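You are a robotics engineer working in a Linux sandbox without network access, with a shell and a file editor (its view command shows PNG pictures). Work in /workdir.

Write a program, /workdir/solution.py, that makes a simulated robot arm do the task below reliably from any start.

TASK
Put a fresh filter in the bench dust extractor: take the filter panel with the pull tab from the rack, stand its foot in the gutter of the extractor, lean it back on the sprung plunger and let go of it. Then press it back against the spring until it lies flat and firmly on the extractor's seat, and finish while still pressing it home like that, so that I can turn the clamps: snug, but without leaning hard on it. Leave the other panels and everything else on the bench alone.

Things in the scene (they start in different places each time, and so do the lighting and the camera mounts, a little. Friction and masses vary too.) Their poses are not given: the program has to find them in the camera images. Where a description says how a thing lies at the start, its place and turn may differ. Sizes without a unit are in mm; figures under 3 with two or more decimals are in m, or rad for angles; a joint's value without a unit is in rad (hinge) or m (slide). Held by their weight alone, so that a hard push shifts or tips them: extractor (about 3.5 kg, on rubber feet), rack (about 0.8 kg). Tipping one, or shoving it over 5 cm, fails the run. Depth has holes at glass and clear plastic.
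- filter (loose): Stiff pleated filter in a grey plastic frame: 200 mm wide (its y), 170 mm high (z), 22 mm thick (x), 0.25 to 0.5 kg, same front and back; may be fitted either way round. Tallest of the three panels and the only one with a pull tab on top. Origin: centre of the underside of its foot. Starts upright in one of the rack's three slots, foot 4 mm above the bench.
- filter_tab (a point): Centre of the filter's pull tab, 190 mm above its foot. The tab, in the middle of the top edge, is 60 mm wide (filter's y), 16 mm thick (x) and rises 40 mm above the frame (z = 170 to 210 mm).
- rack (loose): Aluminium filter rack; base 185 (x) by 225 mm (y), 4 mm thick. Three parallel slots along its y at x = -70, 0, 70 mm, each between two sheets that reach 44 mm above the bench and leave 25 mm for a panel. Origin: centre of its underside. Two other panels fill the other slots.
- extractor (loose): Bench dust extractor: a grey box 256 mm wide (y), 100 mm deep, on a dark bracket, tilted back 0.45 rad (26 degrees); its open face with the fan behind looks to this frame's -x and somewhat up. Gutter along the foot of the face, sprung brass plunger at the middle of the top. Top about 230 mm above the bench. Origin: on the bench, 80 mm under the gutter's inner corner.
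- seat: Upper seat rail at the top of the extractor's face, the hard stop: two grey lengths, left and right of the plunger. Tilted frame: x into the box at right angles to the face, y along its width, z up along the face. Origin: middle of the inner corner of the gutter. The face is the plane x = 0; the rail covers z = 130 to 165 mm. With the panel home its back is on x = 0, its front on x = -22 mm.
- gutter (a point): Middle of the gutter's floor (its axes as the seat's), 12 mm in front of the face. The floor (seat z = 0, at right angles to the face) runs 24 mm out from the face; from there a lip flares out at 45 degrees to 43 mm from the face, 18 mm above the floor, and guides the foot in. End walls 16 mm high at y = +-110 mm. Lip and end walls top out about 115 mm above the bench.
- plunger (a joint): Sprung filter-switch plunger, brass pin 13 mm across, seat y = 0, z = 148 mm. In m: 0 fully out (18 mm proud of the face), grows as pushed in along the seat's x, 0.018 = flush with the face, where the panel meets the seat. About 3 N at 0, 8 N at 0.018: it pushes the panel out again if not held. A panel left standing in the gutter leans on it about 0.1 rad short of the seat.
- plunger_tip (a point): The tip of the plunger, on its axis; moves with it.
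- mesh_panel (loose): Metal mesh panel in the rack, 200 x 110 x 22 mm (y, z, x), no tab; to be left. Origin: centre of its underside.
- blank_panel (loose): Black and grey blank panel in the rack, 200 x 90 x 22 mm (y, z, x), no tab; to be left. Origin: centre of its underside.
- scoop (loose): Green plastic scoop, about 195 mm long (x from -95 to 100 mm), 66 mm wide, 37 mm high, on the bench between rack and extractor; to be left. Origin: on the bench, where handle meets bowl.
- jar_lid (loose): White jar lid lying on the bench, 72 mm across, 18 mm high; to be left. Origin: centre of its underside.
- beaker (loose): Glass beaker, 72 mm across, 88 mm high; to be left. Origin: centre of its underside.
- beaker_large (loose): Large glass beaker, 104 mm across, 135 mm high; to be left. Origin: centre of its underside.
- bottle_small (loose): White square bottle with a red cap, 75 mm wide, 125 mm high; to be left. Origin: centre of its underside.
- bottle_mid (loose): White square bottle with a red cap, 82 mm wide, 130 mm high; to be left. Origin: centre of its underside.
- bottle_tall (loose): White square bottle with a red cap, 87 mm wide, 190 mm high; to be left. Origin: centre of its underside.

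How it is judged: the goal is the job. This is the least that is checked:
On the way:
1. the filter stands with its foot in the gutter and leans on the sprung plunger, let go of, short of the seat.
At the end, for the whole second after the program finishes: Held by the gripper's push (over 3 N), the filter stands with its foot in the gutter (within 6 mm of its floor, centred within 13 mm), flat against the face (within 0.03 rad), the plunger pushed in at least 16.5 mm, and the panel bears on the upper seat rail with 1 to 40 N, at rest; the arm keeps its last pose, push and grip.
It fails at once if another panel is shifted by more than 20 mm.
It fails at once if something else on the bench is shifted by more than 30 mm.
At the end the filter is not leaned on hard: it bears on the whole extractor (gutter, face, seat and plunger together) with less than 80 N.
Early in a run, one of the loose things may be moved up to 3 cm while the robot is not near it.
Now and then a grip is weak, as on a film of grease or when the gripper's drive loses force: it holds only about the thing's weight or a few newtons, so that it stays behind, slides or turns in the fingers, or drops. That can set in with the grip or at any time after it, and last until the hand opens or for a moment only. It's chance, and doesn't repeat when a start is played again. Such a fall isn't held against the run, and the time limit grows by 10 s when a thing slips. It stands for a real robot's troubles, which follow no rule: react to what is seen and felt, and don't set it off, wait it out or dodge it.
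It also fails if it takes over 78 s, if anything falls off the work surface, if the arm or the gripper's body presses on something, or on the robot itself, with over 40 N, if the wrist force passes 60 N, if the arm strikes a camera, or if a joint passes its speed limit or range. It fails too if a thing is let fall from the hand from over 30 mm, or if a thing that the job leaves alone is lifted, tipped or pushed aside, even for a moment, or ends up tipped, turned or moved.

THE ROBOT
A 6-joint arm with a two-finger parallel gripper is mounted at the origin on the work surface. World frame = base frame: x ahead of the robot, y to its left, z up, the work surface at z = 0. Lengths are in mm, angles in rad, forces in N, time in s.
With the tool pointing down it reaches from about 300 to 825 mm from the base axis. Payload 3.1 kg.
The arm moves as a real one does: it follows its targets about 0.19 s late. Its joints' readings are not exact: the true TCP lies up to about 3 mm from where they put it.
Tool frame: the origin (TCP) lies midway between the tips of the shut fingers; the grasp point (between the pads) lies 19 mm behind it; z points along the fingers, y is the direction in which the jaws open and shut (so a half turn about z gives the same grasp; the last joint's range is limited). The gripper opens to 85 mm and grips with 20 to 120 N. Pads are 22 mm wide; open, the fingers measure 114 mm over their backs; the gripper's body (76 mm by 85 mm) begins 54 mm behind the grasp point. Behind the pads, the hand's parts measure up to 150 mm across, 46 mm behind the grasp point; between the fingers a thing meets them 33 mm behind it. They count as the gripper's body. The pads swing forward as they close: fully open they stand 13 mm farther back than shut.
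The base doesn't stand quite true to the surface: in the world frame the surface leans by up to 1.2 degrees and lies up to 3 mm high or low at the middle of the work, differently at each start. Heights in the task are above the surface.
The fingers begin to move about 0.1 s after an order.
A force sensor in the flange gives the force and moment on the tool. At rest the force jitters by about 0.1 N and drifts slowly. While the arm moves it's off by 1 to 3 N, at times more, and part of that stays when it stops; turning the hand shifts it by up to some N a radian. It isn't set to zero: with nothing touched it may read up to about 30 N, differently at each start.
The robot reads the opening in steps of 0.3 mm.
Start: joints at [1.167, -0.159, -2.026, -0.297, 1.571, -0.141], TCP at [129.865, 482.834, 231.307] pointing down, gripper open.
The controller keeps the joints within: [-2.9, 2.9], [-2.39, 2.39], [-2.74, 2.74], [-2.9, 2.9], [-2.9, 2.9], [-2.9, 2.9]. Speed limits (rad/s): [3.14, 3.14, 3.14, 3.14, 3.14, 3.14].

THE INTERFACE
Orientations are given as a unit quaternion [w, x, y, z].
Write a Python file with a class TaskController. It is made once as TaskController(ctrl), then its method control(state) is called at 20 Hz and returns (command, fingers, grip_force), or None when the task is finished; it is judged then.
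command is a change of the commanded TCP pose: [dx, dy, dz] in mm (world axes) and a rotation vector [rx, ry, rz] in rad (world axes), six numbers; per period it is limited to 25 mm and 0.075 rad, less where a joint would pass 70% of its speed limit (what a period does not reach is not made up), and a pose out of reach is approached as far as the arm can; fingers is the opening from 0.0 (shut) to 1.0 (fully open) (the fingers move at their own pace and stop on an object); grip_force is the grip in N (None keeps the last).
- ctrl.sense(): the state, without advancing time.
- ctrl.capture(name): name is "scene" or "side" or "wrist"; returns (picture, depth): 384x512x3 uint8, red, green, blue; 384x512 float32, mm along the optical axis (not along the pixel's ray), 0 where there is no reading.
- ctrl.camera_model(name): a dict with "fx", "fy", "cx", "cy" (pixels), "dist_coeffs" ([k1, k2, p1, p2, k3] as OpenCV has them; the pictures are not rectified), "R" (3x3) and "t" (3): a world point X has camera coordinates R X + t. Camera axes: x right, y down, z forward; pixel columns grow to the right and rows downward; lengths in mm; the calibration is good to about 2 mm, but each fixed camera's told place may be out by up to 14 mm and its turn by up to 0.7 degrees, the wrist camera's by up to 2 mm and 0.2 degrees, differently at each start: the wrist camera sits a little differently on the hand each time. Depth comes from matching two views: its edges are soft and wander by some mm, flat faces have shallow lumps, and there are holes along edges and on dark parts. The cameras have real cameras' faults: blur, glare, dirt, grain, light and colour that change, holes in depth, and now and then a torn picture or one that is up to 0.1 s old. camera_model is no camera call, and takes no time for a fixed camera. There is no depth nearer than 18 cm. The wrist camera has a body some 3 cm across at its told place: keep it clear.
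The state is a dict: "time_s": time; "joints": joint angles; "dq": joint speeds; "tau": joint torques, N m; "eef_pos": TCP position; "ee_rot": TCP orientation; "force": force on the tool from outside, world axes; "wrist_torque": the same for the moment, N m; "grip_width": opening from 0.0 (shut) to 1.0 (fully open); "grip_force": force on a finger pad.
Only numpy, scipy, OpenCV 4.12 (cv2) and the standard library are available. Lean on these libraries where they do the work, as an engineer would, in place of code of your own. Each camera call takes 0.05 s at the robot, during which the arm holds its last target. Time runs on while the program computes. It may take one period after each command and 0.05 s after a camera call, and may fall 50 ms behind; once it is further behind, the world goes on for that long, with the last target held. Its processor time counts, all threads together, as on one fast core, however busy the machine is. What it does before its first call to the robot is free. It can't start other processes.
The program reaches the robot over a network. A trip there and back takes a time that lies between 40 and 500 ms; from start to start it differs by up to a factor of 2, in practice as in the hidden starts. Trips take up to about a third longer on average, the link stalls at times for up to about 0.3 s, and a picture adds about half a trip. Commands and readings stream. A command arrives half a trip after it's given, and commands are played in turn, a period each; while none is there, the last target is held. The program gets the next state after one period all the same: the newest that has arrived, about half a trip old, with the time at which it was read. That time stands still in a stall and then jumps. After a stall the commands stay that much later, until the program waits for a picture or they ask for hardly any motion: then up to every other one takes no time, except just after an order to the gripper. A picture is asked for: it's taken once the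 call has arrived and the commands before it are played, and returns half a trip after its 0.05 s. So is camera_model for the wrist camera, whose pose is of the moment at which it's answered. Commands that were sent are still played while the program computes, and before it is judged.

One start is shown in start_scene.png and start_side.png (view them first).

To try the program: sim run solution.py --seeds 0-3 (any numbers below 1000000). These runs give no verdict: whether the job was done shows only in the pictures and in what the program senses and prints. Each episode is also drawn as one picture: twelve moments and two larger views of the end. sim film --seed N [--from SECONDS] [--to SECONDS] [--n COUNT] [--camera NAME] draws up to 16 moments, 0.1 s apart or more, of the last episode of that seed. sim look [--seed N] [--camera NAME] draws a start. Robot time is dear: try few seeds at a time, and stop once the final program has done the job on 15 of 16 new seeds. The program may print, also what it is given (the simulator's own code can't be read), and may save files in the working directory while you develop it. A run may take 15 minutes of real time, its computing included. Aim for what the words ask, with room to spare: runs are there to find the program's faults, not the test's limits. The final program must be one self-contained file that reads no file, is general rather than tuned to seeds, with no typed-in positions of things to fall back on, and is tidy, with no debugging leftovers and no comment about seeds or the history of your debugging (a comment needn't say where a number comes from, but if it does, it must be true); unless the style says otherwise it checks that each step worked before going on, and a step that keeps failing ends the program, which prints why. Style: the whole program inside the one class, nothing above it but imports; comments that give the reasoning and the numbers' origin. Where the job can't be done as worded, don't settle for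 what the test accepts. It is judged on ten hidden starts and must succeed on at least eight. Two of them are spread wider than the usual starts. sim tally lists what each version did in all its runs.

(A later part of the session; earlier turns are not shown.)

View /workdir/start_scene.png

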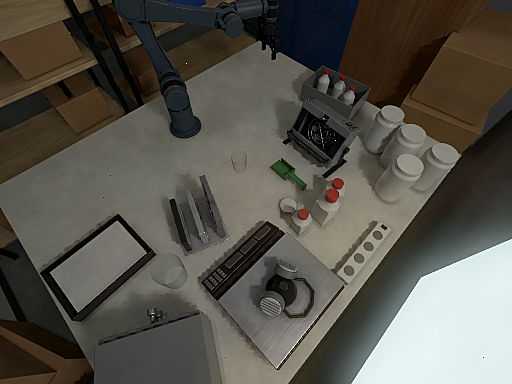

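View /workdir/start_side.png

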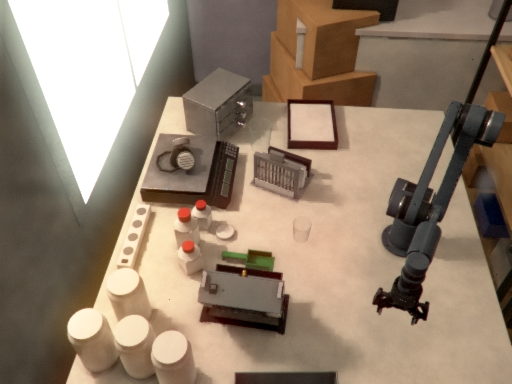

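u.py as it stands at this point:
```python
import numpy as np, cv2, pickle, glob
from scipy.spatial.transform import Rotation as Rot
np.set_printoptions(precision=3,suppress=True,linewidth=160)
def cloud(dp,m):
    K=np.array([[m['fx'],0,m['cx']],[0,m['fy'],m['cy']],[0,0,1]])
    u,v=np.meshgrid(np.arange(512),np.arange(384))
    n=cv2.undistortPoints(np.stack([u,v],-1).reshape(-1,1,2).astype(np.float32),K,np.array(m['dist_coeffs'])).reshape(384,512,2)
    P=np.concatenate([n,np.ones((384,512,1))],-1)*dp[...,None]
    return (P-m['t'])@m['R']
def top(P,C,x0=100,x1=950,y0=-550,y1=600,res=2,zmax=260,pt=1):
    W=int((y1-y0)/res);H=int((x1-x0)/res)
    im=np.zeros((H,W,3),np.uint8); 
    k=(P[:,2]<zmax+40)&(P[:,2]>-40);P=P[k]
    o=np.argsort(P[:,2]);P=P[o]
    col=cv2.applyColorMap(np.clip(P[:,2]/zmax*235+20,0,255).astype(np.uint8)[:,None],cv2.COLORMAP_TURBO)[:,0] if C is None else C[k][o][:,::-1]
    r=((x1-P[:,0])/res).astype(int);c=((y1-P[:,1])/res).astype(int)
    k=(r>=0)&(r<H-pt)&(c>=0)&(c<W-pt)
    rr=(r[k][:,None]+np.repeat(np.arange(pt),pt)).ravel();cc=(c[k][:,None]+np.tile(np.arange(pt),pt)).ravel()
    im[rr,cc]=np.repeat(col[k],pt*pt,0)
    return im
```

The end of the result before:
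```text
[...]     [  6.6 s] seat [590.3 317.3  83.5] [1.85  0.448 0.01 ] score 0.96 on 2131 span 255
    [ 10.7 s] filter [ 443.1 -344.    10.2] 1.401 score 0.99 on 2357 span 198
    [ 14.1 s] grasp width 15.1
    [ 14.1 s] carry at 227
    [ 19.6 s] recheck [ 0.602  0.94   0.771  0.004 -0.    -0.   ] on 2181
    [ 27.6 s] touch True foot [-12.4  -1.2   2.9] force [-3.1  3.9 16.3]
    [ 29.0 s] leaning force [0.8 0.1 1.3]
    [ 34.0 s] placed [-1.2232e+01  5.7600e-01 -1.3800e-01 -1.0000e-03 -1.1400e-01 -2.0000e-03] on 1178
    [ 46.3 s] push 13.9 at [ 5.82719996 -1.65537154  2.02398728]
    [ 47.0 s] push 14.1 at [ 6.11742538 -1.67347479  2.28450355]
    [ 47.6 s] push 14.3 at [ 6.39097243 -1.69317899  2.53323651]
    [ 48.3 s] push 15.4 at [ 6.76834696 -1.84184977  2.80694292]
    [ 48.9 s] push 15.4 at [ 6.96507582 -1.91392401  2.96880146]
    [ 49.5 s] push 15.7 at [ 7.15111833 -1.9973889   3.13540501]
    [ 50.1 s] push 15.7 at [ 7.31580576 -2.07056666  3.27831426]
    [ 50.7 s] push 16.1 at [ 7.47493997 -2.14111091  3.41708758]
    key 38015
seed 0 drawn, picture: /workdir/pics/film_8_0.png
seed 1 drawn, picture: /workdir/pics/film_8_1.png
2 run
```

View /workdir/pics/film_8_1.png

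```bash
cd /workdir; cat > t.py <<'E'
from u import *
import sys
d=pickle.load(open('data/r_%s.pkl'%sys.argv[1],'rb'));a,b,n=float(sys.argv[2]),float(sys.argv[3]),int(sys.argv[4])
S=d['seat'];z=None
np.set_printoptions(precision=1,suppress=True,linewidth=200,formatter={'float':'{:6.1f}'.format})
for st,T,op,h in d['log'][::n]:
    if a<=st['time_s']<=b:
        if z is None:z=st['force'];zt=st['wrist_torque']
        print('%.2f'%st['time_s'],(T[:3,3]-S[:3,3])@S[:3,:3],(st['eef_pos']-S[:3,3])@S[:3,:3],'F',(st['force']-z)@S[:3,:3],'M',(st['wrist_torque']-zt)@S[:3,:3]*100,'w %.1f g %.1f'%(st['grip_width']*85,st['grip_force']))
E
python3 t.py 38015 36.5 51 4; python3 t.py 38015 23.5 28 2; python3 t.py 35605 34.5 46 5
```

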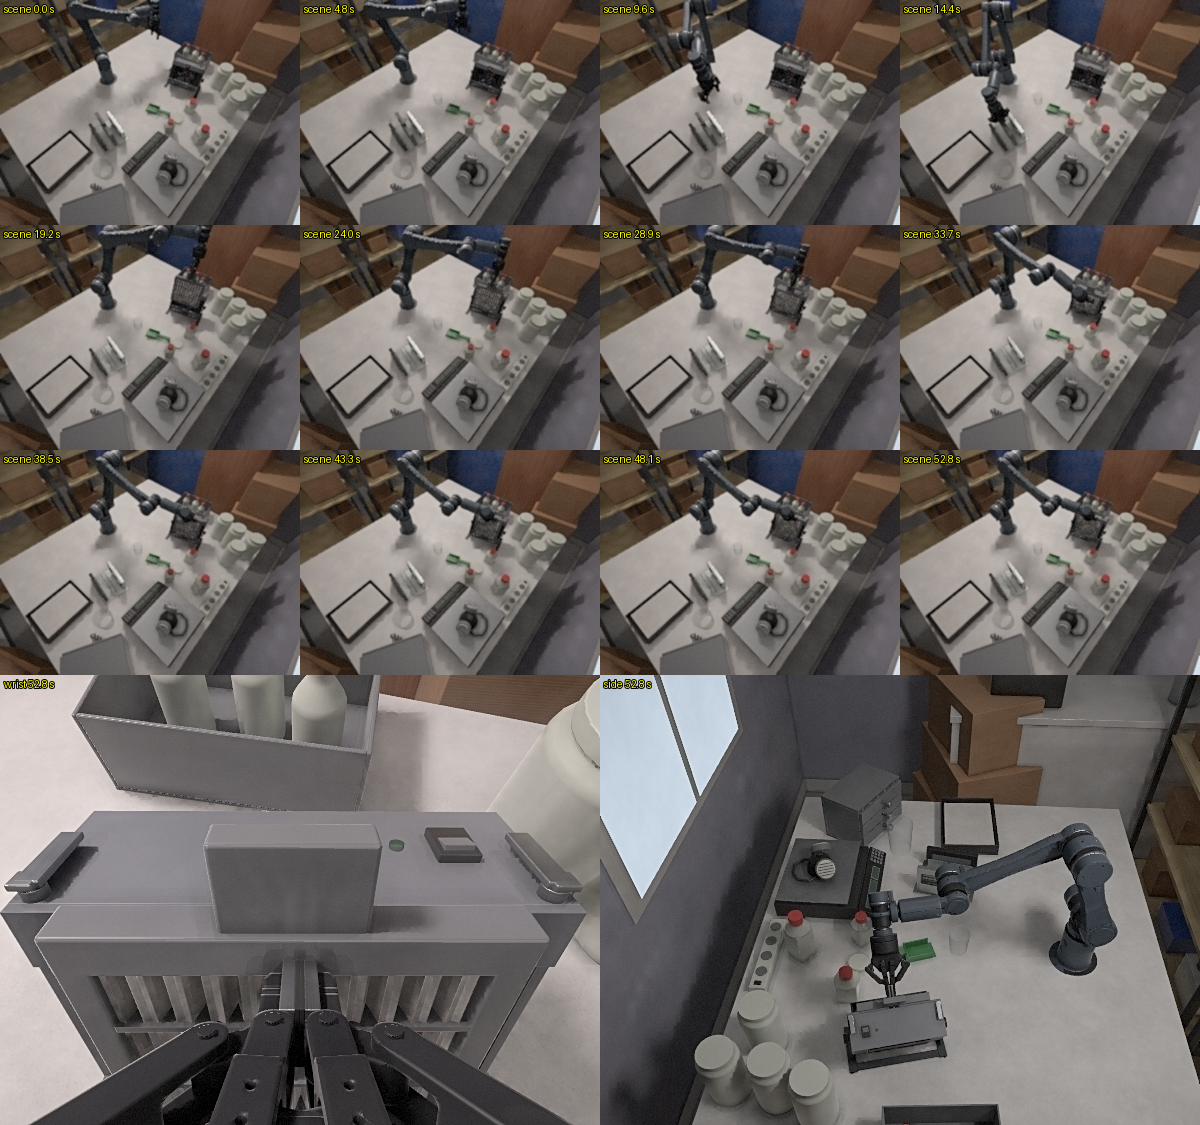

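```text
36.52 [ -58.0   -0.0  148.7] [ -57.5    0.0  149.0] F [   0.0    0.0    0.0] M [   0.0    0.0    0.0] w 0.0 g 0.0
36.71 [ -56.2    0.0  148.7] [ -57.6   -0.0  148.9] F [  -0.3   -0.1   -0.1] M [   0.6    1.1   -1.4] w 0.0 g 0.0
36.91 [ -53.8    0.0  148.7] [ -57.5    0.0  148.9] F [  -0.4    0.0    0.1] M [   0.1   -0.4   -1.0] w 0.0 g 0.0
37.12 [ -51.4    0.0  148.7] [ -57.1   -0.4  148.3] F [  -0.3   -0.0   -0.2] M [   0.8    1.7   -0.5] w 0.0 g 0.0
37.33 [ -49.0    0.0  148.7] [ -54.6   -0.3  148.4] F [  -0.4   -0.3    0.1] M [   0.3    0.1   -0.9] w 0.0 g 0.0
37.52 [ -46.6    0.0  148.7] [ -51.8   -0.2  148.7] F [  -0.3   -0.5    0.1] M [   1.5    0.2   -0.9] w 0.0 g 0.0
37.72 [ -44.2    0.0  148.7] [ -49.2   -0.1  148.7] F [  -0.0   -0.6   -0.2] M [   0.6    0.2   -1.2] w 0.0 g 0.0
37.92 [ -41.8    0.0  148.7] [ -46.6   -0.1  148.7] F [   0.1   -0.2    0.2] M [   0.9    0.4   -0.4] w 0.0 g 0.0
38.12 [ -39.4    0.0  148.7] [ -44.3   -0.1  148.7] F [  -0.2   -0.2    0.1] M [   1.0   -0.2   -1.5] w 0.0 g 0.0
38.33 [ -37.0    0.0  148.7] [ -42.2   -0.2  148.8] F [  -2.2    0.1   -0.1] M [   6.7    5.8   12.9] w -0.0 g 0.8
38.51 [ -34.6    0.0  148.7] [ -42.2   -0.9  147.9] F [  -1.8    0.3    0.5] M [   5.7   -6.8   11.9] w -0.0 g 0.6
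38.73 [ -32.2    0.0  148.7] [ -40.3   -1.2  147.4] F [  -2.3   -1.2    0.1] M [  -4.6   18.6  -16.4] w 0.0 g 1.1
38.92 [ -32.2    0.0  148.7] [ -36.4   -0.6  147.8] F [  -3.2   -1.7   -1.1] M [  -8.4   37.3  -29.5] w 0.0 g 1.5
38.92 [ -32.2    0.0  148.7] [ -36.4   -0.6  147.8] F [  -3.2   -1.7   -1.1] M [  -8.4   37.3  -29.5] w 0.0 g 1.5
39.32 [ -32.2    0.0  148.7] [ -32.6   -0.1  148.2] F [  -3.9   -2.0   -1.9] M [  -9.5   61.6  -31.3] w 0.0 g 1.9
39.51 [ -32.1    0.0  148.7] [ -32.2   -0.0  148.3] F [  -4.1   -1.6   -2.5] M [  -8.5   72.3  -27.0] w 0.0 g 2.0
39.71 [ -31.6    0.0  148.7] [ -32.1    0.0  148.3] F [  -4.2   -1.4   -2.8] M [  -6.5   78.4  -21.9] w 0.0 g 2.0
39.85 [ -31.1    0.0  148.7] [ -32.0    0.1  148.3] F [  -3.9   -1.3   -3.0] M [  -6.0   81.0  -20.1] w 0.0 g 2.0
40.11 [ -30.6    0.0  148.7] [ -31.7   -0.1  148.6] F [  -4.0   -0.5   -4.0] M [  -1.7  100.8   -7.4] w 0.0 g 2.0
40.33 [ -30.1    0.0  148.7] [ -31.2   -0.0  148.5] F [  -4.1   -0.6   -3.3] M [  -3.5   85.7  -12.4] w 0.0 g 2.1
40.52 [ -29.6    0.0  148.7] [ -30.7   -0.1  148.5] F [  -4.1   -0.8   -3.1] M [  -4.4   85.8  -14.0] w 0.0 g 2.1
40.73 [ -29.1    0.0  148.7] [ -30.3   -0.1  148.5] F [  -4.4   -0.8   -3.1] M [  -4.3   85.5  -14.5] w 0.0 g 2.2
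40.91 [ -28.6    0.0  148.7] [ -29.9   -0.2  148.6] F [  -4.5   -1.2   -2.7] M [  -4.8   84.5  -15.3] w 0.0 g 2.3
41.13 [ -28.1    0.0  148.7] [ -29.4   -0.2  148.6] F [  -4.7   -1.3   -2.8] M [  -4.4   83.8  -15.8] w 0.0 g 2.3
41.32 [ -27.6    0.0  148.7] [ -29.0   -0.2  148.6] F [  -4.8   -1.2   -2.6] M [  -4.8   82.6  -16.1] w 0.0 g 2.4
41.46 [ -27.1    0.0  148.7] [ -28.7   -0.2  148.7] F [  -5.2   -1.0   -2.2] M [  -4.8   82.0  -15.8] w 0.0 g 2.4
41.71 [ -26.6    0.0  148.7] [ -28.2   -0.3  148.7] F [  -5.0   -0.9   -2.4] M [  -3.9   80.7  -14.3] w 0.0 g 2.5
41.92 [ -26.1    0.0  148.7] [ -27.7   -0.3  148.7] F [  -5.1   -0.6   -2.1] M [  -3.5   79.1  -12.0] w 0.0 g 2.6
42.13 [ -25.6    0.0  148.7] [ -27.1   -0.3  148.8] F [  -5.5   -0.6   -2.1] M [  -3.1   79.7  -10.5] w 0.0 g 2.6
42.33 [ -25.1    0.0  148.7] [ -26.7   -0.3  148.9] F [  -5.5   -0.7   -2.1] M [  -1.3   78.5   -7.7] w 0.0 g 2.7
42.52 [ -24.6    0.0  148.7] [ -26.2   -0.4  148.9] F [  -5.5   -0.6   -2.1] M [  -0.3   77.2   -4.9] w -0.0 g 2.7
42.73 [ -24.1    0.0  148.7] [ -25.8   -0.4  149.0] F [  -5.5   -0.1   -2.0] M [  -0.3   75.7   -2.6] w -0.0 g 2.8
42.92 [ -23.6    0.0  148.7] [ -25.3   -0.4  149.0] F [  -5.8    0.2   -2.1] M [   0.3   73.9   -0.1] w -0.0 g 2.9
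43.12 [ -23.1    0.0  148.7] [ -24.9   -0.4  149.1] F [  -5.9    0.3   -2.1] M [   1.8   72.3    1.7] w -0.0 g 2.9
43.33 [ -22.6    0.0  148.7] [ -24.4   -0.4  149.1] F [  -6.0    0.4   -1.9] M [   2.4   73.2    5.1] w -0.0 g 3.0
43.52 [ -22.1    0.0  148.7] [ -23.9   -0.4  149.2] F [  -6.2    0.2   -1.9] M [   3.0   72.2    6.1] w -0.0 g 3.0
43.73 [ -21.6    0.0  148.7] [ -23.4   -0.5  149.2] F [  -6.3    0.2   -2.0] M [   3.7   71.7    7.7] w -0.0 g 3.1
43.92 [ -21.1    0.0  148.7] [ -23.1   -0.5  149.2] F [  -7.5    0.6   -1.7] M [   6.8   73.6   15.1] w -0.0 g 3.4
44.12 [ -20.6    0.0  148.7] [ -23.0   -0.6  149.2] F [  -8.6    1.4   -1.8] M [  11.1   82.4   26.2] w -0.0 g 4.0
44.33 [ -20.1    0.0  148.7] [ -22.9   -0.8  149.1] F [  -9.6    2.0   -1.9] M [  14.6   87.8   39.0] w -0.0 g 4.6
44.49 [ -19.6    0.0  148.7] [ -22.8   -0.9  149.0] F [ -10.4    2.1   -1.9] M [  16.5   94.0   44.0] w -0.0 g 5.1
44.73 [ -19.1    0.0  148.7] [ -22.6   -1.0  149.1] F [ -11.1    2.4   -1.9] M [  18.2   94.3   47.0] w -0.0 g 5.4
44.91 [ -18.6    0.0  148.7] [ -22.4   -1.2  149.2] F [ -11.6    2.3   -1.4] M [  18.0   91.1   45.7] w -0.0 g 5.6
45.12 [ -18.1    0.0  148.7] [ -22.0   -1.3  149.4] F [ -11.8    2.2   -1.0] M [  17.0   87.0   43.1] w -0.0 g 5.7
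45.33 [ -17.6    0.0  148.7] [ -21.7   -1.4  149.6] F [ -12.2    2.2   -0.7] M [  16.7   81.9   43.0] w -0.0 g 5.9
45.52 [ -17.1    0.0  148.7] [ -21.3   -1.5  149.8] F [ -12.7    2.5   -0.1] M [  20.8   73.6   50.8] w -0.0 g 6.2
45.73 [ -16.8    0.0  148.7] [ -20.9   -1.6  150.1] F [ -13.7    3.7    0.4] M [  25.4   63.0   69.0] w -0.0 g 6.5
45.92 [ -16.8    0.0  148.7] [ -20.5   -1.6  150.5] F [ -13.8    4.5    1.6] M [  29.9   56.3   80.9] w -0.0 g 6.7
46.12 [ -16.8    0.0  148.7] [ -20.2   -1.6  150.7] F [ -13.8    5.1    1.7] M [  33.1   51.1   89.5] w -0.0 g 6.9
46.33 [ -16.4    0.0  148.7] [ -20.2   -1.7  150.8] F [ -13.9    5.3    1.7] M [  32.8   50.7   89.6] w -0.0 g 6.9
46.52 [ -16.4    0.0  148.7] [ -20.2   -1.7  150.8] F [ -14.1    5.4    1.8] M [  32.3   50.5   90.9] w -0.0 g 6.9
46.73 [ -16.4    0.0  148.7] [ -20.0   -1.7  150.9] F [ -14.3    5.2    1.9] M [  33.6   47.2   92.9] w -0.0 g 6.9
46.91 [ -16.4    0.0  148.7] [ -19.9   -1.7  151.0] F [ -14.3    5.3    2.0] M [  34.2   47.2   93.5] w -0.0 g 7.0
47.10 [ -16.0    0.0  148.7] [ -19.9   -1.7  151.0] F [ -14.2    5.1    2.0] M [  33.6   47.2   94.2] w -0.0 g 7.0
47.31 [ -16.0    0.0  148.7] [ -19.8   -1.7  151.1] F [ -14.4    5.3    1.9] M [  36.0   47.2   97.2] w -0.0 g 7.0
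47.52 [ -16.0    0.0  148.7] [ -19.6   -1.7  151.3] F [ -14.4    5.5    2.3] M [  35.2   45.0   97.3] w -0.0 g 7.0
47.72 [ -15.6    0.0  148.7] [ -19.6   -1.7  151.3] F [ -14.6    5.3    2.1] M [  35.0   45.3   96.6] w -0.0 g 7.0
47.93 [ -15.6    0.0  148.7] [ -19.5   -1.8  151.3] F [ -15.3    5.8    3.0] M [  39.1   33.1  107.8] w -0.0 g 7.4
48.13 [ -15.6    0.0  148.7] [ -19.2   -1.8  151.5] F [ -15.5    6.4    3.3] M [  42.4   30.3  118.4] w -0.0 g 7.5
48.33 [ -15.4    0.0  148.7] [ -19.2   -1.8  151.6] F [ -15.5    6.4    3.6] M [  43.5   29.7  120.4] w -0.0 g 7.6
48.51 [ -15.4    0.0  148.7] [ -19.2   -1.8  151.6] F [ -15.6    6.4    3.5] M [  43.6   30.3  120.5] w -0.0 g 7.6
48.72 [ -15.4    0.0  148.7] [ -19.1   -1.9  151.7] F [ -15.5    6.7    3.6] M [  44.1   27.8  122.0] w -0.0 g 7.6
48.92 [ -15.1    0.0  148.7] [ -19.0   -1.9  151.7] F [ -15.5    6.7    3.7] M [  44.1   27.5  124.2] w -0.0 g 7.6
49.12 [ -15.1    0.0  148.7] [ -19.0   -1.9  151.7] F [ -15.7    6.8    3.8] M [  45.9   27.2  125.1] w -0.0 g 7.6
49.32 [ -15.1    0.0  148.7] [ -18.9   -2.0  151.8] F [ -15.7    6.7    3.8] M [  45.2   26.5  125.5] w -0.0 g 7.7
49.51 [ -14.9    0.0  148.7] [ -18.8   -2.0  151.9] F [ -15.9    6.9    3.8] M [  46.2   24.6  128.0] w -0.0 g 7.7
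49.73 [ -14.9    0.0  148.7] [ -18.8   -2.0  151.9] F [ -15.6    6.9    3.7] M [  46.0   25.0  127.9] w -0.0 g 7.7
49.92 [ -14.9    0.0  148.7] [ -18.7   -2.1  152.0] F [ -16.0    7.0    4.0] M [  45.8   23.2  128.0] w -0.0 g 7.7
50.13 [ -14.7    0.0  148.7] [ -18.7   -2.1  152.0] F [ -16.0    7.2    3.8] M [  46.5   23.4  130.1] w -0.0 g 7.8
50.32 [ -14.7    0.0  148.7] [ -18.7   -2.1  152.0] F [ -16.0    7.1    4.0] M [  46.6   23.0  129.9] w -0.0 g 7.8
50.52 [ -14.7    0.0  148.7] [ -18.5   -2.1  152.1] F [ -16.2    7.2    4.4] M [  46.6   20.9  129.9] w -0.0 g 7.8
50.73 [ -14.5    0.0  148.7] [ -18.5   -2.1  152.2] F [ -16.4    7.3    4.5] M [  47.0   20.3  131.4] w -0.0 g 7.8
23.52 [ -54.5    0.0  207.0] [ -54.5   -0.1  207.2] F [   0.0    0.0    0.0] M [   0.0    0.0    0.0] w 15.1 g 60.7
23.64 [ -54.3    0.0  205.9] [ -54.5   -0.1  207.1] F [   0.0    0.0   -0.0] M [  -0.3   -0.5   -0.2] w 15.1 g 60.7
23.69 [ -54.0    0.0  204.7] [ -54.5   -0.1  207.1] F [   0.1   -0.1   -0.1] M [  -0.7   -0.2   -0.6] w 15.1 g 60.7
23.82 [ -53.8    0.0  203.5] [ -54.5   -0.1  207.1] F [  -0.0    0.0    0.1] M [  -1.0   -0.4   -0.4] w 15.1 g 60.7
23.93 [ -53.6    0.0  202.3] [ -54.4   -0.1  206.6] F [   0.1   -0.2   -0.3] M [  -3.5    0.4    0.1] w 15.1 g 60.7
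24.02 [ -53.3    0.0  201.2] [ -54.2   -0.1  205.8] F [   0.5   -0.0   -0.2] M [  -0.2   -1.0   -0.1] w 15.1 g 60.7
24.14 [ -53.1    0.0  200.0] [ -53.8   -0.1  204.2] F [   0.3    0.3   -0.2] M [   0.2   -0.3   -0.6] w 15.1 g 60.7
24.23 [ -52.9    0.0  198.8] [ -53.6   -0.1  203.1] F [   0.1    0.3   -0.3] M [   0.1   -0.2    0.0] w 15.1 g 60.7
24.32 [ -52.6    0.0  197.6] [ -53.5   -0.1  202.4] F [  -0.0    0.1    0.2] M [  -0.0   -0.5   -0.2] w 15.1 g 60.7
24.41 [ -52.4    0.0  196.4] [ -53.4   -0.1  201.5] F [   0.4    0.2   -0.3] M [  -0.2   -0.5   -0.1] w 15.1 g 60.7
24.54 [ -52.1    0.0  195.3] [ -53.0   -0.1  199.9] F [   0.0   -0.0   -0.5] M [  -0.5   -0.0    0.4] w 15.1 g 60.7
24.64 [ -51.9    0.0  194.1] [ -52.8   -0.1  198.8] F [   0.1   -0.2   -0.5] M [  -0.7   -0.3   -0.3] w 15.1 g 60.7
24.73 [ -51.7    0.0  192.9] [ -52.5   -0.1  197.8] F [   0.1   -0.1    0.1] M [  -0.4   -1.0   -0.4] w 15.1 g 60.7
24.83 [ -51.4    0.0  191.7] [ -52.4   -0.1  196.5] F [   0.0    0.2   -0.3] M [  -1.2    1.3   -0.5] w 15.1 g 60.7
24.94 [ -51.2    0.0  190.6] [ -52.2   -0.1  195.2] F [   0.0   -0.2   -0.4] M [  -0.5   -0.9   -0.3] w 15.1 g 60.7
25.04 [ -50.9    0.0  189.4] [ -51.9   -0.1  194.0] F [  -0.2   -0.0   -0.2] M [  -0.0    0.1   -0.7] w 15.1 g 60.7
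25.13 [ -50.7    0.0  188.2] [ -51.7   -0.1  192.9] F [   0.1   -0.2   -0.0] M [  -0.3   -0.9    0.1] w 15.1 g 60.7
25.23 [ -50.5    0.0  187.0] [ -51.4   -0.1  191.7] F [   0.0    0.0    0.1] M [  -1.1   -0.1   -0.5] w 15.1 g 60.7
25.34 [ -50.2    0.0  185.9] [ -51.2   -0.1  190.5] F [   0.1   -0.0   -0.1] M [  -1.0   -0.4    0.3] w 15.1 g 60.7
25.44 [ -50.0    0.0  184.7] [ -50.9   -0.1  189.3] F [  -0.1    0.2   -0.0] M [  -0.7   -0.7   -0.0] w 15.1 g 60.7
25.53 [ -49.8    0.0  183.5] [ -50.7   -0.1  188.2] F [   0.0   -0.2   -0.5] M [  -0.7   -0.4   -0.6] w 15.1 g 60.7
25.64 [ -49.5    0.0  182.3] [ -50.4   -0.1  187.0] F [  -0.2   -0.1   -0.4] M [  -0.1   -0.2   -0.4] w 15.1 g 60.7
25.74 [ -49.3    0.0  181.2] [ -50.2   -0.1  185.8] F [  -0.2   -0.1   -0.4] M [  -0.5   -0.4    0.3] w 15.1 g 60.7
25.82 [ -49.0    0.0  180.0] [ -50.0   -0.1  184.8] F [  -0.0   -0.1   -0.1] M [  -0.6   -0.5   -0.5] w 15.1 g 60.7
25.93 [ -48.8    0.0  178.8] [ -49.7   -0.1  183.5] F [   0.2   -0.1    0.0] M [  -0.7   -0.1    0.5] w 15.1 g 60.7
26.02 [ -48.6    0.0  177.6] [ -49.5   -0.1  182.5] F [  -0.2   -0.1   -0.5] M [   0.2   -0.4   -1.0] w 15.1 g 60.7
26.13 [ -48.3    0.0  176.5] [ -49.3   -0.1  181.2] F [  -0.0    0.5   -0.7] M [   0.5   -0.1    0.3] w 15.1 g 60.7
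26.23 [ -48.1    0.0  175.3] [ -49.0   -0.1  180.0] F [  -0.1   -0.1   -0.6] M [  -0.1   -0.9   -0.1] w 15.1 g 60.7
26.34 [ -47.8    0.0  174.1] [ -48.8   -0.1  178.8] F [   0.1   -0.3   -0.4] M [  -0.2   -0.6   -0.5] w 15.1 g 60.7
26.44 [ -47.6    0.0  172.9] [ -48.5   -0.1  177.7] F [  -0.1    0.1   -0.5] M [  -0.1   -0.1   -0.4] w 15.1 g 60.7
26.53 [ -47.4    0.0  171.8] [ -48.3   -0.1  176.6] F [  -0.3    0.4   -0.8] M [   0.4   -0.7   -1.1] w 15.1 g 60.7
26.62 [ -47.1    0.0  170.6] [ -48.1   -0.1  175.6] F [  -0.0    0.2   -0.4] M [   0.2   -0.6   -0.0] w 15.1 g 60.7
26.73 [ -46.9    0.0  169.4] [ -47.8   -0.1  174.6] F [   0.0    0.3    0.5] M [   5.4  -18.0   -3.7] w 15.1 g 60.7
26.80 [ -46.7    0.0  168.2] [ -47.5   -0.1  174.0] F [   0.1    0.4    1.0] M [   7.2  -31.2   -5.6] w 15.1 g 60.8
26.80 [ -46.4    0.0  167.0] [ -47.5   -0.1  174.0] F [   0.1    0.4    1.0] M [   7.2  -31.2   -5.6] w 15.1 g 60.8
27.03 [ -46.4    0.0  167.0] [ -47.2   -0.6  173.3] F [  -0.9    0.9    8.5] M [  67.2  -21.0   10.1] w 15.1 g 62.0
27.14 [ -46.4    0.0  167.0] [ -47.1   -0.7  173.2] F [  -1.9    1.9   11.5] M [  96.7  -12.5   14.6] w 15.1 g 62.5
27.20 [ -46.4    0.0  167.0] [ -47.0   -0.8  173.2] F [  -2.4    2.4   12.9] M [ 114.1   -6.9   17.8] w 15.1 g 62.7
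27.34 [ -46.4    0.0  167.0] [ -47.0   -0.9  173.2] F [  -2.9    3.4   15.4] M [ 152.5    1.6   25.4] w 15.1 g 63.1
27.43 [ -46.4    0.0  167.0] [ -47.0   -1.0  173.1] F [  -2.9    3.0   15.9] M [ 133.0   -1.9   23.1] w 15.1 g 63.0
27.53 [ -46.4    0.0  167.0] [ -47.0   -1.1  173.1] F [  -2.9    3.8   16.2] M [ 148.6    5.4   26.1] w 15.1 g 63.2
27.64 [ -45.6    0.0  167.5] [ -47.0   -1.1  173.1] F [  -3.1    3.8   16.2] M [ 150.5    5.9   26.6] w 15.1 g 63.2
27.73 [ -43.6    0.0  168.8] [ -47.0   -1.1  173.1] F [  -3.2    4.0   16.3] M [ 151.9    6.9   27.2] w 15.1 g 63.2
27.83 [ -40.7    0.0  170.5] [ -47.0   -1.1  173.1] F [  -3.2    3.7   16.4] M [ 152.0    7.0   27.0] w 15.1 g 63.2
27.94 [ -37.7    0.0  172.3] [ -47.1   -1.1  173.1] F [  -2.7    3.3   16.2] M [ 122.5  -11.4   22.2] w 15.1 g 63.2
34.61 [ -58.0   -0.0  148.7] [ -60.7    1.2  146.1] F [   0.0    0.0    0.0] M [   0.0    0.0    0.0] w 0.0 g 0.0
34.87 [ -58.0   -0.0  148.7] [ -58.1    0.1  148.2] F [  -0.0   -0.1    0.1] M [   0.1    0.7    1.0] w 0.0 g 0.0
35.15 [ -58.0   -0.0  148.7] [ -57.9   -0.2  148.6] F [   0.1   -0.3   -0.2] M [   0.1    1.7    1.0] w 0.0 g 0.0
35.40 [ -55.6   -0.0  148.7] [ -57.9   -0.3  148.7] F [  -0.1   -0.2   -0.3] M [  -0.5    1.4    1.5] w 0.0 g 0.0
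35.66 [ -52.6   -0.0  148.7] [ -57.0   -0.3  148.8] F [   0.0   -0.3   -0.2] M [  -0.6    2.5   -0.0] w 0.0 g 0.0
35.86 [ -49.6   -0.0  148.7] [ -54.9   -0.3  148.7] F [  -0.4    0.5   -0.1] M [   0.3    2.0    3.2] w 0.0 g 0.0
36.13 [ -46.6   -0.0  148.7] [ -51.6   -0.3  148.7] F [  -0.5   -0.1    0.3] M [  -0.2    0.0    1.4] w 0.0 g 0.0
36.40 [ -43.6   -0.0  148.7] [ -48.4   -0.3  148.7] F [   0.1   -0.1   -0.1] M [  -0.0    1.5    1.9] w 0.0 g 0.0
36.62 [ -40.6   -0.0  148.7] [ -45.7   -0.3  148.7] F [  -0.0    0.3   -0.1] M [   0.7    0.8    2.2] w 0.0 g 0.0
36.86 [ -37.6   -0.0  148.7] [ -42.9   -0.3  148.7] F [  -0.4   -0.1    0.3] M [   0.0    0.7    1.5] w 0.0 g 0.0
37.15 [ -34.6   -0.0  148.7] [ -39.6   -0.5  149.0] F [  -3.1    1.0    0.8] M [   7.4    7.1   20.8] w -0.0 g 1.3
37.39 [ -32.2   -0.0  148.7] [ -36.8   -0.5  149.2] F [  -4.1    1.0    1.2] M [   7.8   -3.8   25.6] w -0.0 g 1.6
37.64 [ -32.2   -0.0  148.7] [ -33.8   -0.6  149.3] F [  -4.6    1.2    2.3] M [   9.9  -19.2   28.9] w -0.0 g 2.0
37.88 [ -32.2   -0.0  148.7] [ -32.5   -0.5  149.3] F [  -5.0    1.3    3.5] M [   9.3  -34.2   28.1] w -0.0 g 2.1
38.15 [ -31.7   -0.0  148.7] [ -32.3   -0.5  149.3] F [  -5.0    1.3    3.7] M [   9.2  -37.3   27.2] w -0.0 g 2.1
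38.40 [ -31.1   -0.0  148.7] [ -32.2   -0.5  149.3] F [  -5.2    1.3    3.7] M [   9.5  -36.3   28.3] w -0.0 g 2.2
38.64 [ -30.4   -0.0  148.7] [ -31.7   -0.6  149.4] F [  -4.8    1.4    3.5] M [   9.7  -35.3   30.4] w -0.0 g 2.2
38.81 [ -29.8   -0.0  148.7] [ -31.3   -0.6  149.4] F [  -4.9    1.7    3.7] M [  11.7  -39.6   35.2] w -0.0 g 2.3
39.14 [ -29.2   -0.0  148.7] [ -30.6   -0.6  149.4] F [  -4.7    1.8    4.1] M [  12.7  -39.0   35.8] w -0.0 g 2.4
39.37 [ -28.6   -0.0  148.7] [ -30.1   -0.6  149.4] F [  -4.9    1.9    3.9] M [  12.6  -39.1   37.0] w -0.0 g 2.4
39.64 [ -27.9   -0.0  148.7] [ -29.4   -0.6  149.5] F [  -4.7    1.8    4.2] M [  13.1  -39.3   37.2] w -0.0 g 2.5
39.90 [ -27.3   -0.0  148.7] [ -28.8   -0.6  149.5] F [  -5.0    1.8    4.2] M [  13.4  -39.2   38.4] w -0.0 g 2.6
40.15 [ -26.7   -0.0  148.7] [ -28.2   -0.7  149.5] F [  -5.1    2.2    4.0] M [  13.8  -37.2   39.9] w -0.0 g 2.7
40.40 [ -26.1   -0.0  148.7] [ -27.6   -0.7  149.5] F [  -5.4    2.0    4.2] M [  14.8  -37.2   41.5] w -0.0 g 2.7
40.62 [ -25.4   -0.0  148.7] [ -27.1   -0.7  149.5] F [  -5.2    2.2    4.2] M [  15.1  -38.4   43.2] w -0.0 g 2.8
40.88 [ -24.8   -0.0  148.7] [ -26.5   -0.8  149.6] F [  -5.6    2.8    4.6] M [  16.0  -38.4   46.3] w -0.0 g 2.8
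41.13 [ -24.2   -0.0  148.7] [ -26.0   -0.8  149.6] F [  -5.7    2.7    4.4] M [  16.8  -35.8   47.8] w -0.0 g 2.9
41.38 [ -23.6   -0.0  148.7] [ -25.4   -0.9  149.6] F [  -5.8    2.4    4.1] M [  16.9  -34.9   48.8] w -0.0 g 3.0
41.62 [ -22.9   -0.0  148.7] [ -24.9   -1.0  149.6] F [  -5.7    2.7    4.0] M [  17.7  -33.3   51.5] w -0.0 g 3.0
41.89 [ -22.3   -0.0  148.7] [ -24.5   -1.2  149.6] F [  -6.3    3.4    4.0] M [  19.8  -27.2   59.9] w -0.0 g 3.3
42.15 [ -21.7   -0.0  148.7] [ -24.2   -1.4  149.7] F [  -6.6    3.3    3.7] M [  21.8  -24.0   64.2] w -0.0 g 3.4
42.38 [ -21.1   -0.0  148.7] [ -23.8   -1.5  149.7] F [  -8.0    4.2    3.4] M [  27.6  -10.0   85.0] w -0.0 g 3.9
42.64 [ -20.4   -0.0  148.7] [ -23.6   -2.0  149.7] F [  -8.2    4.4    3.5] M [  29.2  -15.4   87.0] w -0.0 g 4.0
42.90 [ -19.8   -0.0  148.7] [ -23.4   -2.4  149.7] F [  -8.1    4.5    4.0] M [  29.3  -18.0   88.2] w -0.0 g 4.1
43.14 [ -19.2   -0.0  148.7] [ -23.2   -2.8  149.7] F [  -8.4    4.5    4.4] M [  29.3  -22.1   87.5] w -0.0 g 4.2
43.38 [ -18.6   -0.0  148.7] [ -22.8   -3.1  149.7] F [  -9.3    4.9    4.2] M [  30.9  -15.3   91.5] w -0.0 g 4.9
43.65 [ -18.2   -0.0  148.7] [ -22.5   -3.3  149.8] F [ -13.7    7.3    4.3] M [  45.1   11.1  133.5] w -0.0 g 7.0
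43.88 [ -18.2   -0.0  148.7] [ -22.2   -3.5  150.0] F [ -15.8    7.8    4.4] M [  50.1   17.8  147.7] w -0.0 g 7.9
44.15 [ -18.2   -0.0  148.7] [ -21.8   -3.6  150.3] F [ -16.1    7.9    4.6] M [  51.0   12.8  151.2] w -0.0 g 8.0
44.39 [ -18.0   -0.0  148.7] [ -21.8   -3.6  150.3] F [ -16.1    7.9    4.5] M [  51.1   12.6  152.4] w -0.0 g 8.0
44.65 [ -18.0   -0.0  148.7] [ -21.7   -3.6  150.4] F [ -16.6    8.1    4.7] M [  52.1   10.4  153.0] w -0.0 g 8.1
44.91 [ -17.8   -0.0  148.7] [ -21.6   -3.6  150.5] F [ -16.4    8.1    5.0] M [  52.2    9.3  154.3] w -0.0 g 8.1
45.12 [ -17.8   -0.0  148.7] [ -21.6   -3.6  150.5] F [ -16.6    8.2    4.9] M [  52.1    9.8  153.7] w -0.0 g 8.2
45.38 [ -17.8   -0.0  148.7] [ -21.5   -3.6  150.6] F [ -16.6    8.3    5.1] M [  52.1    6.8  155.8] w -0.0 g 8.2
```

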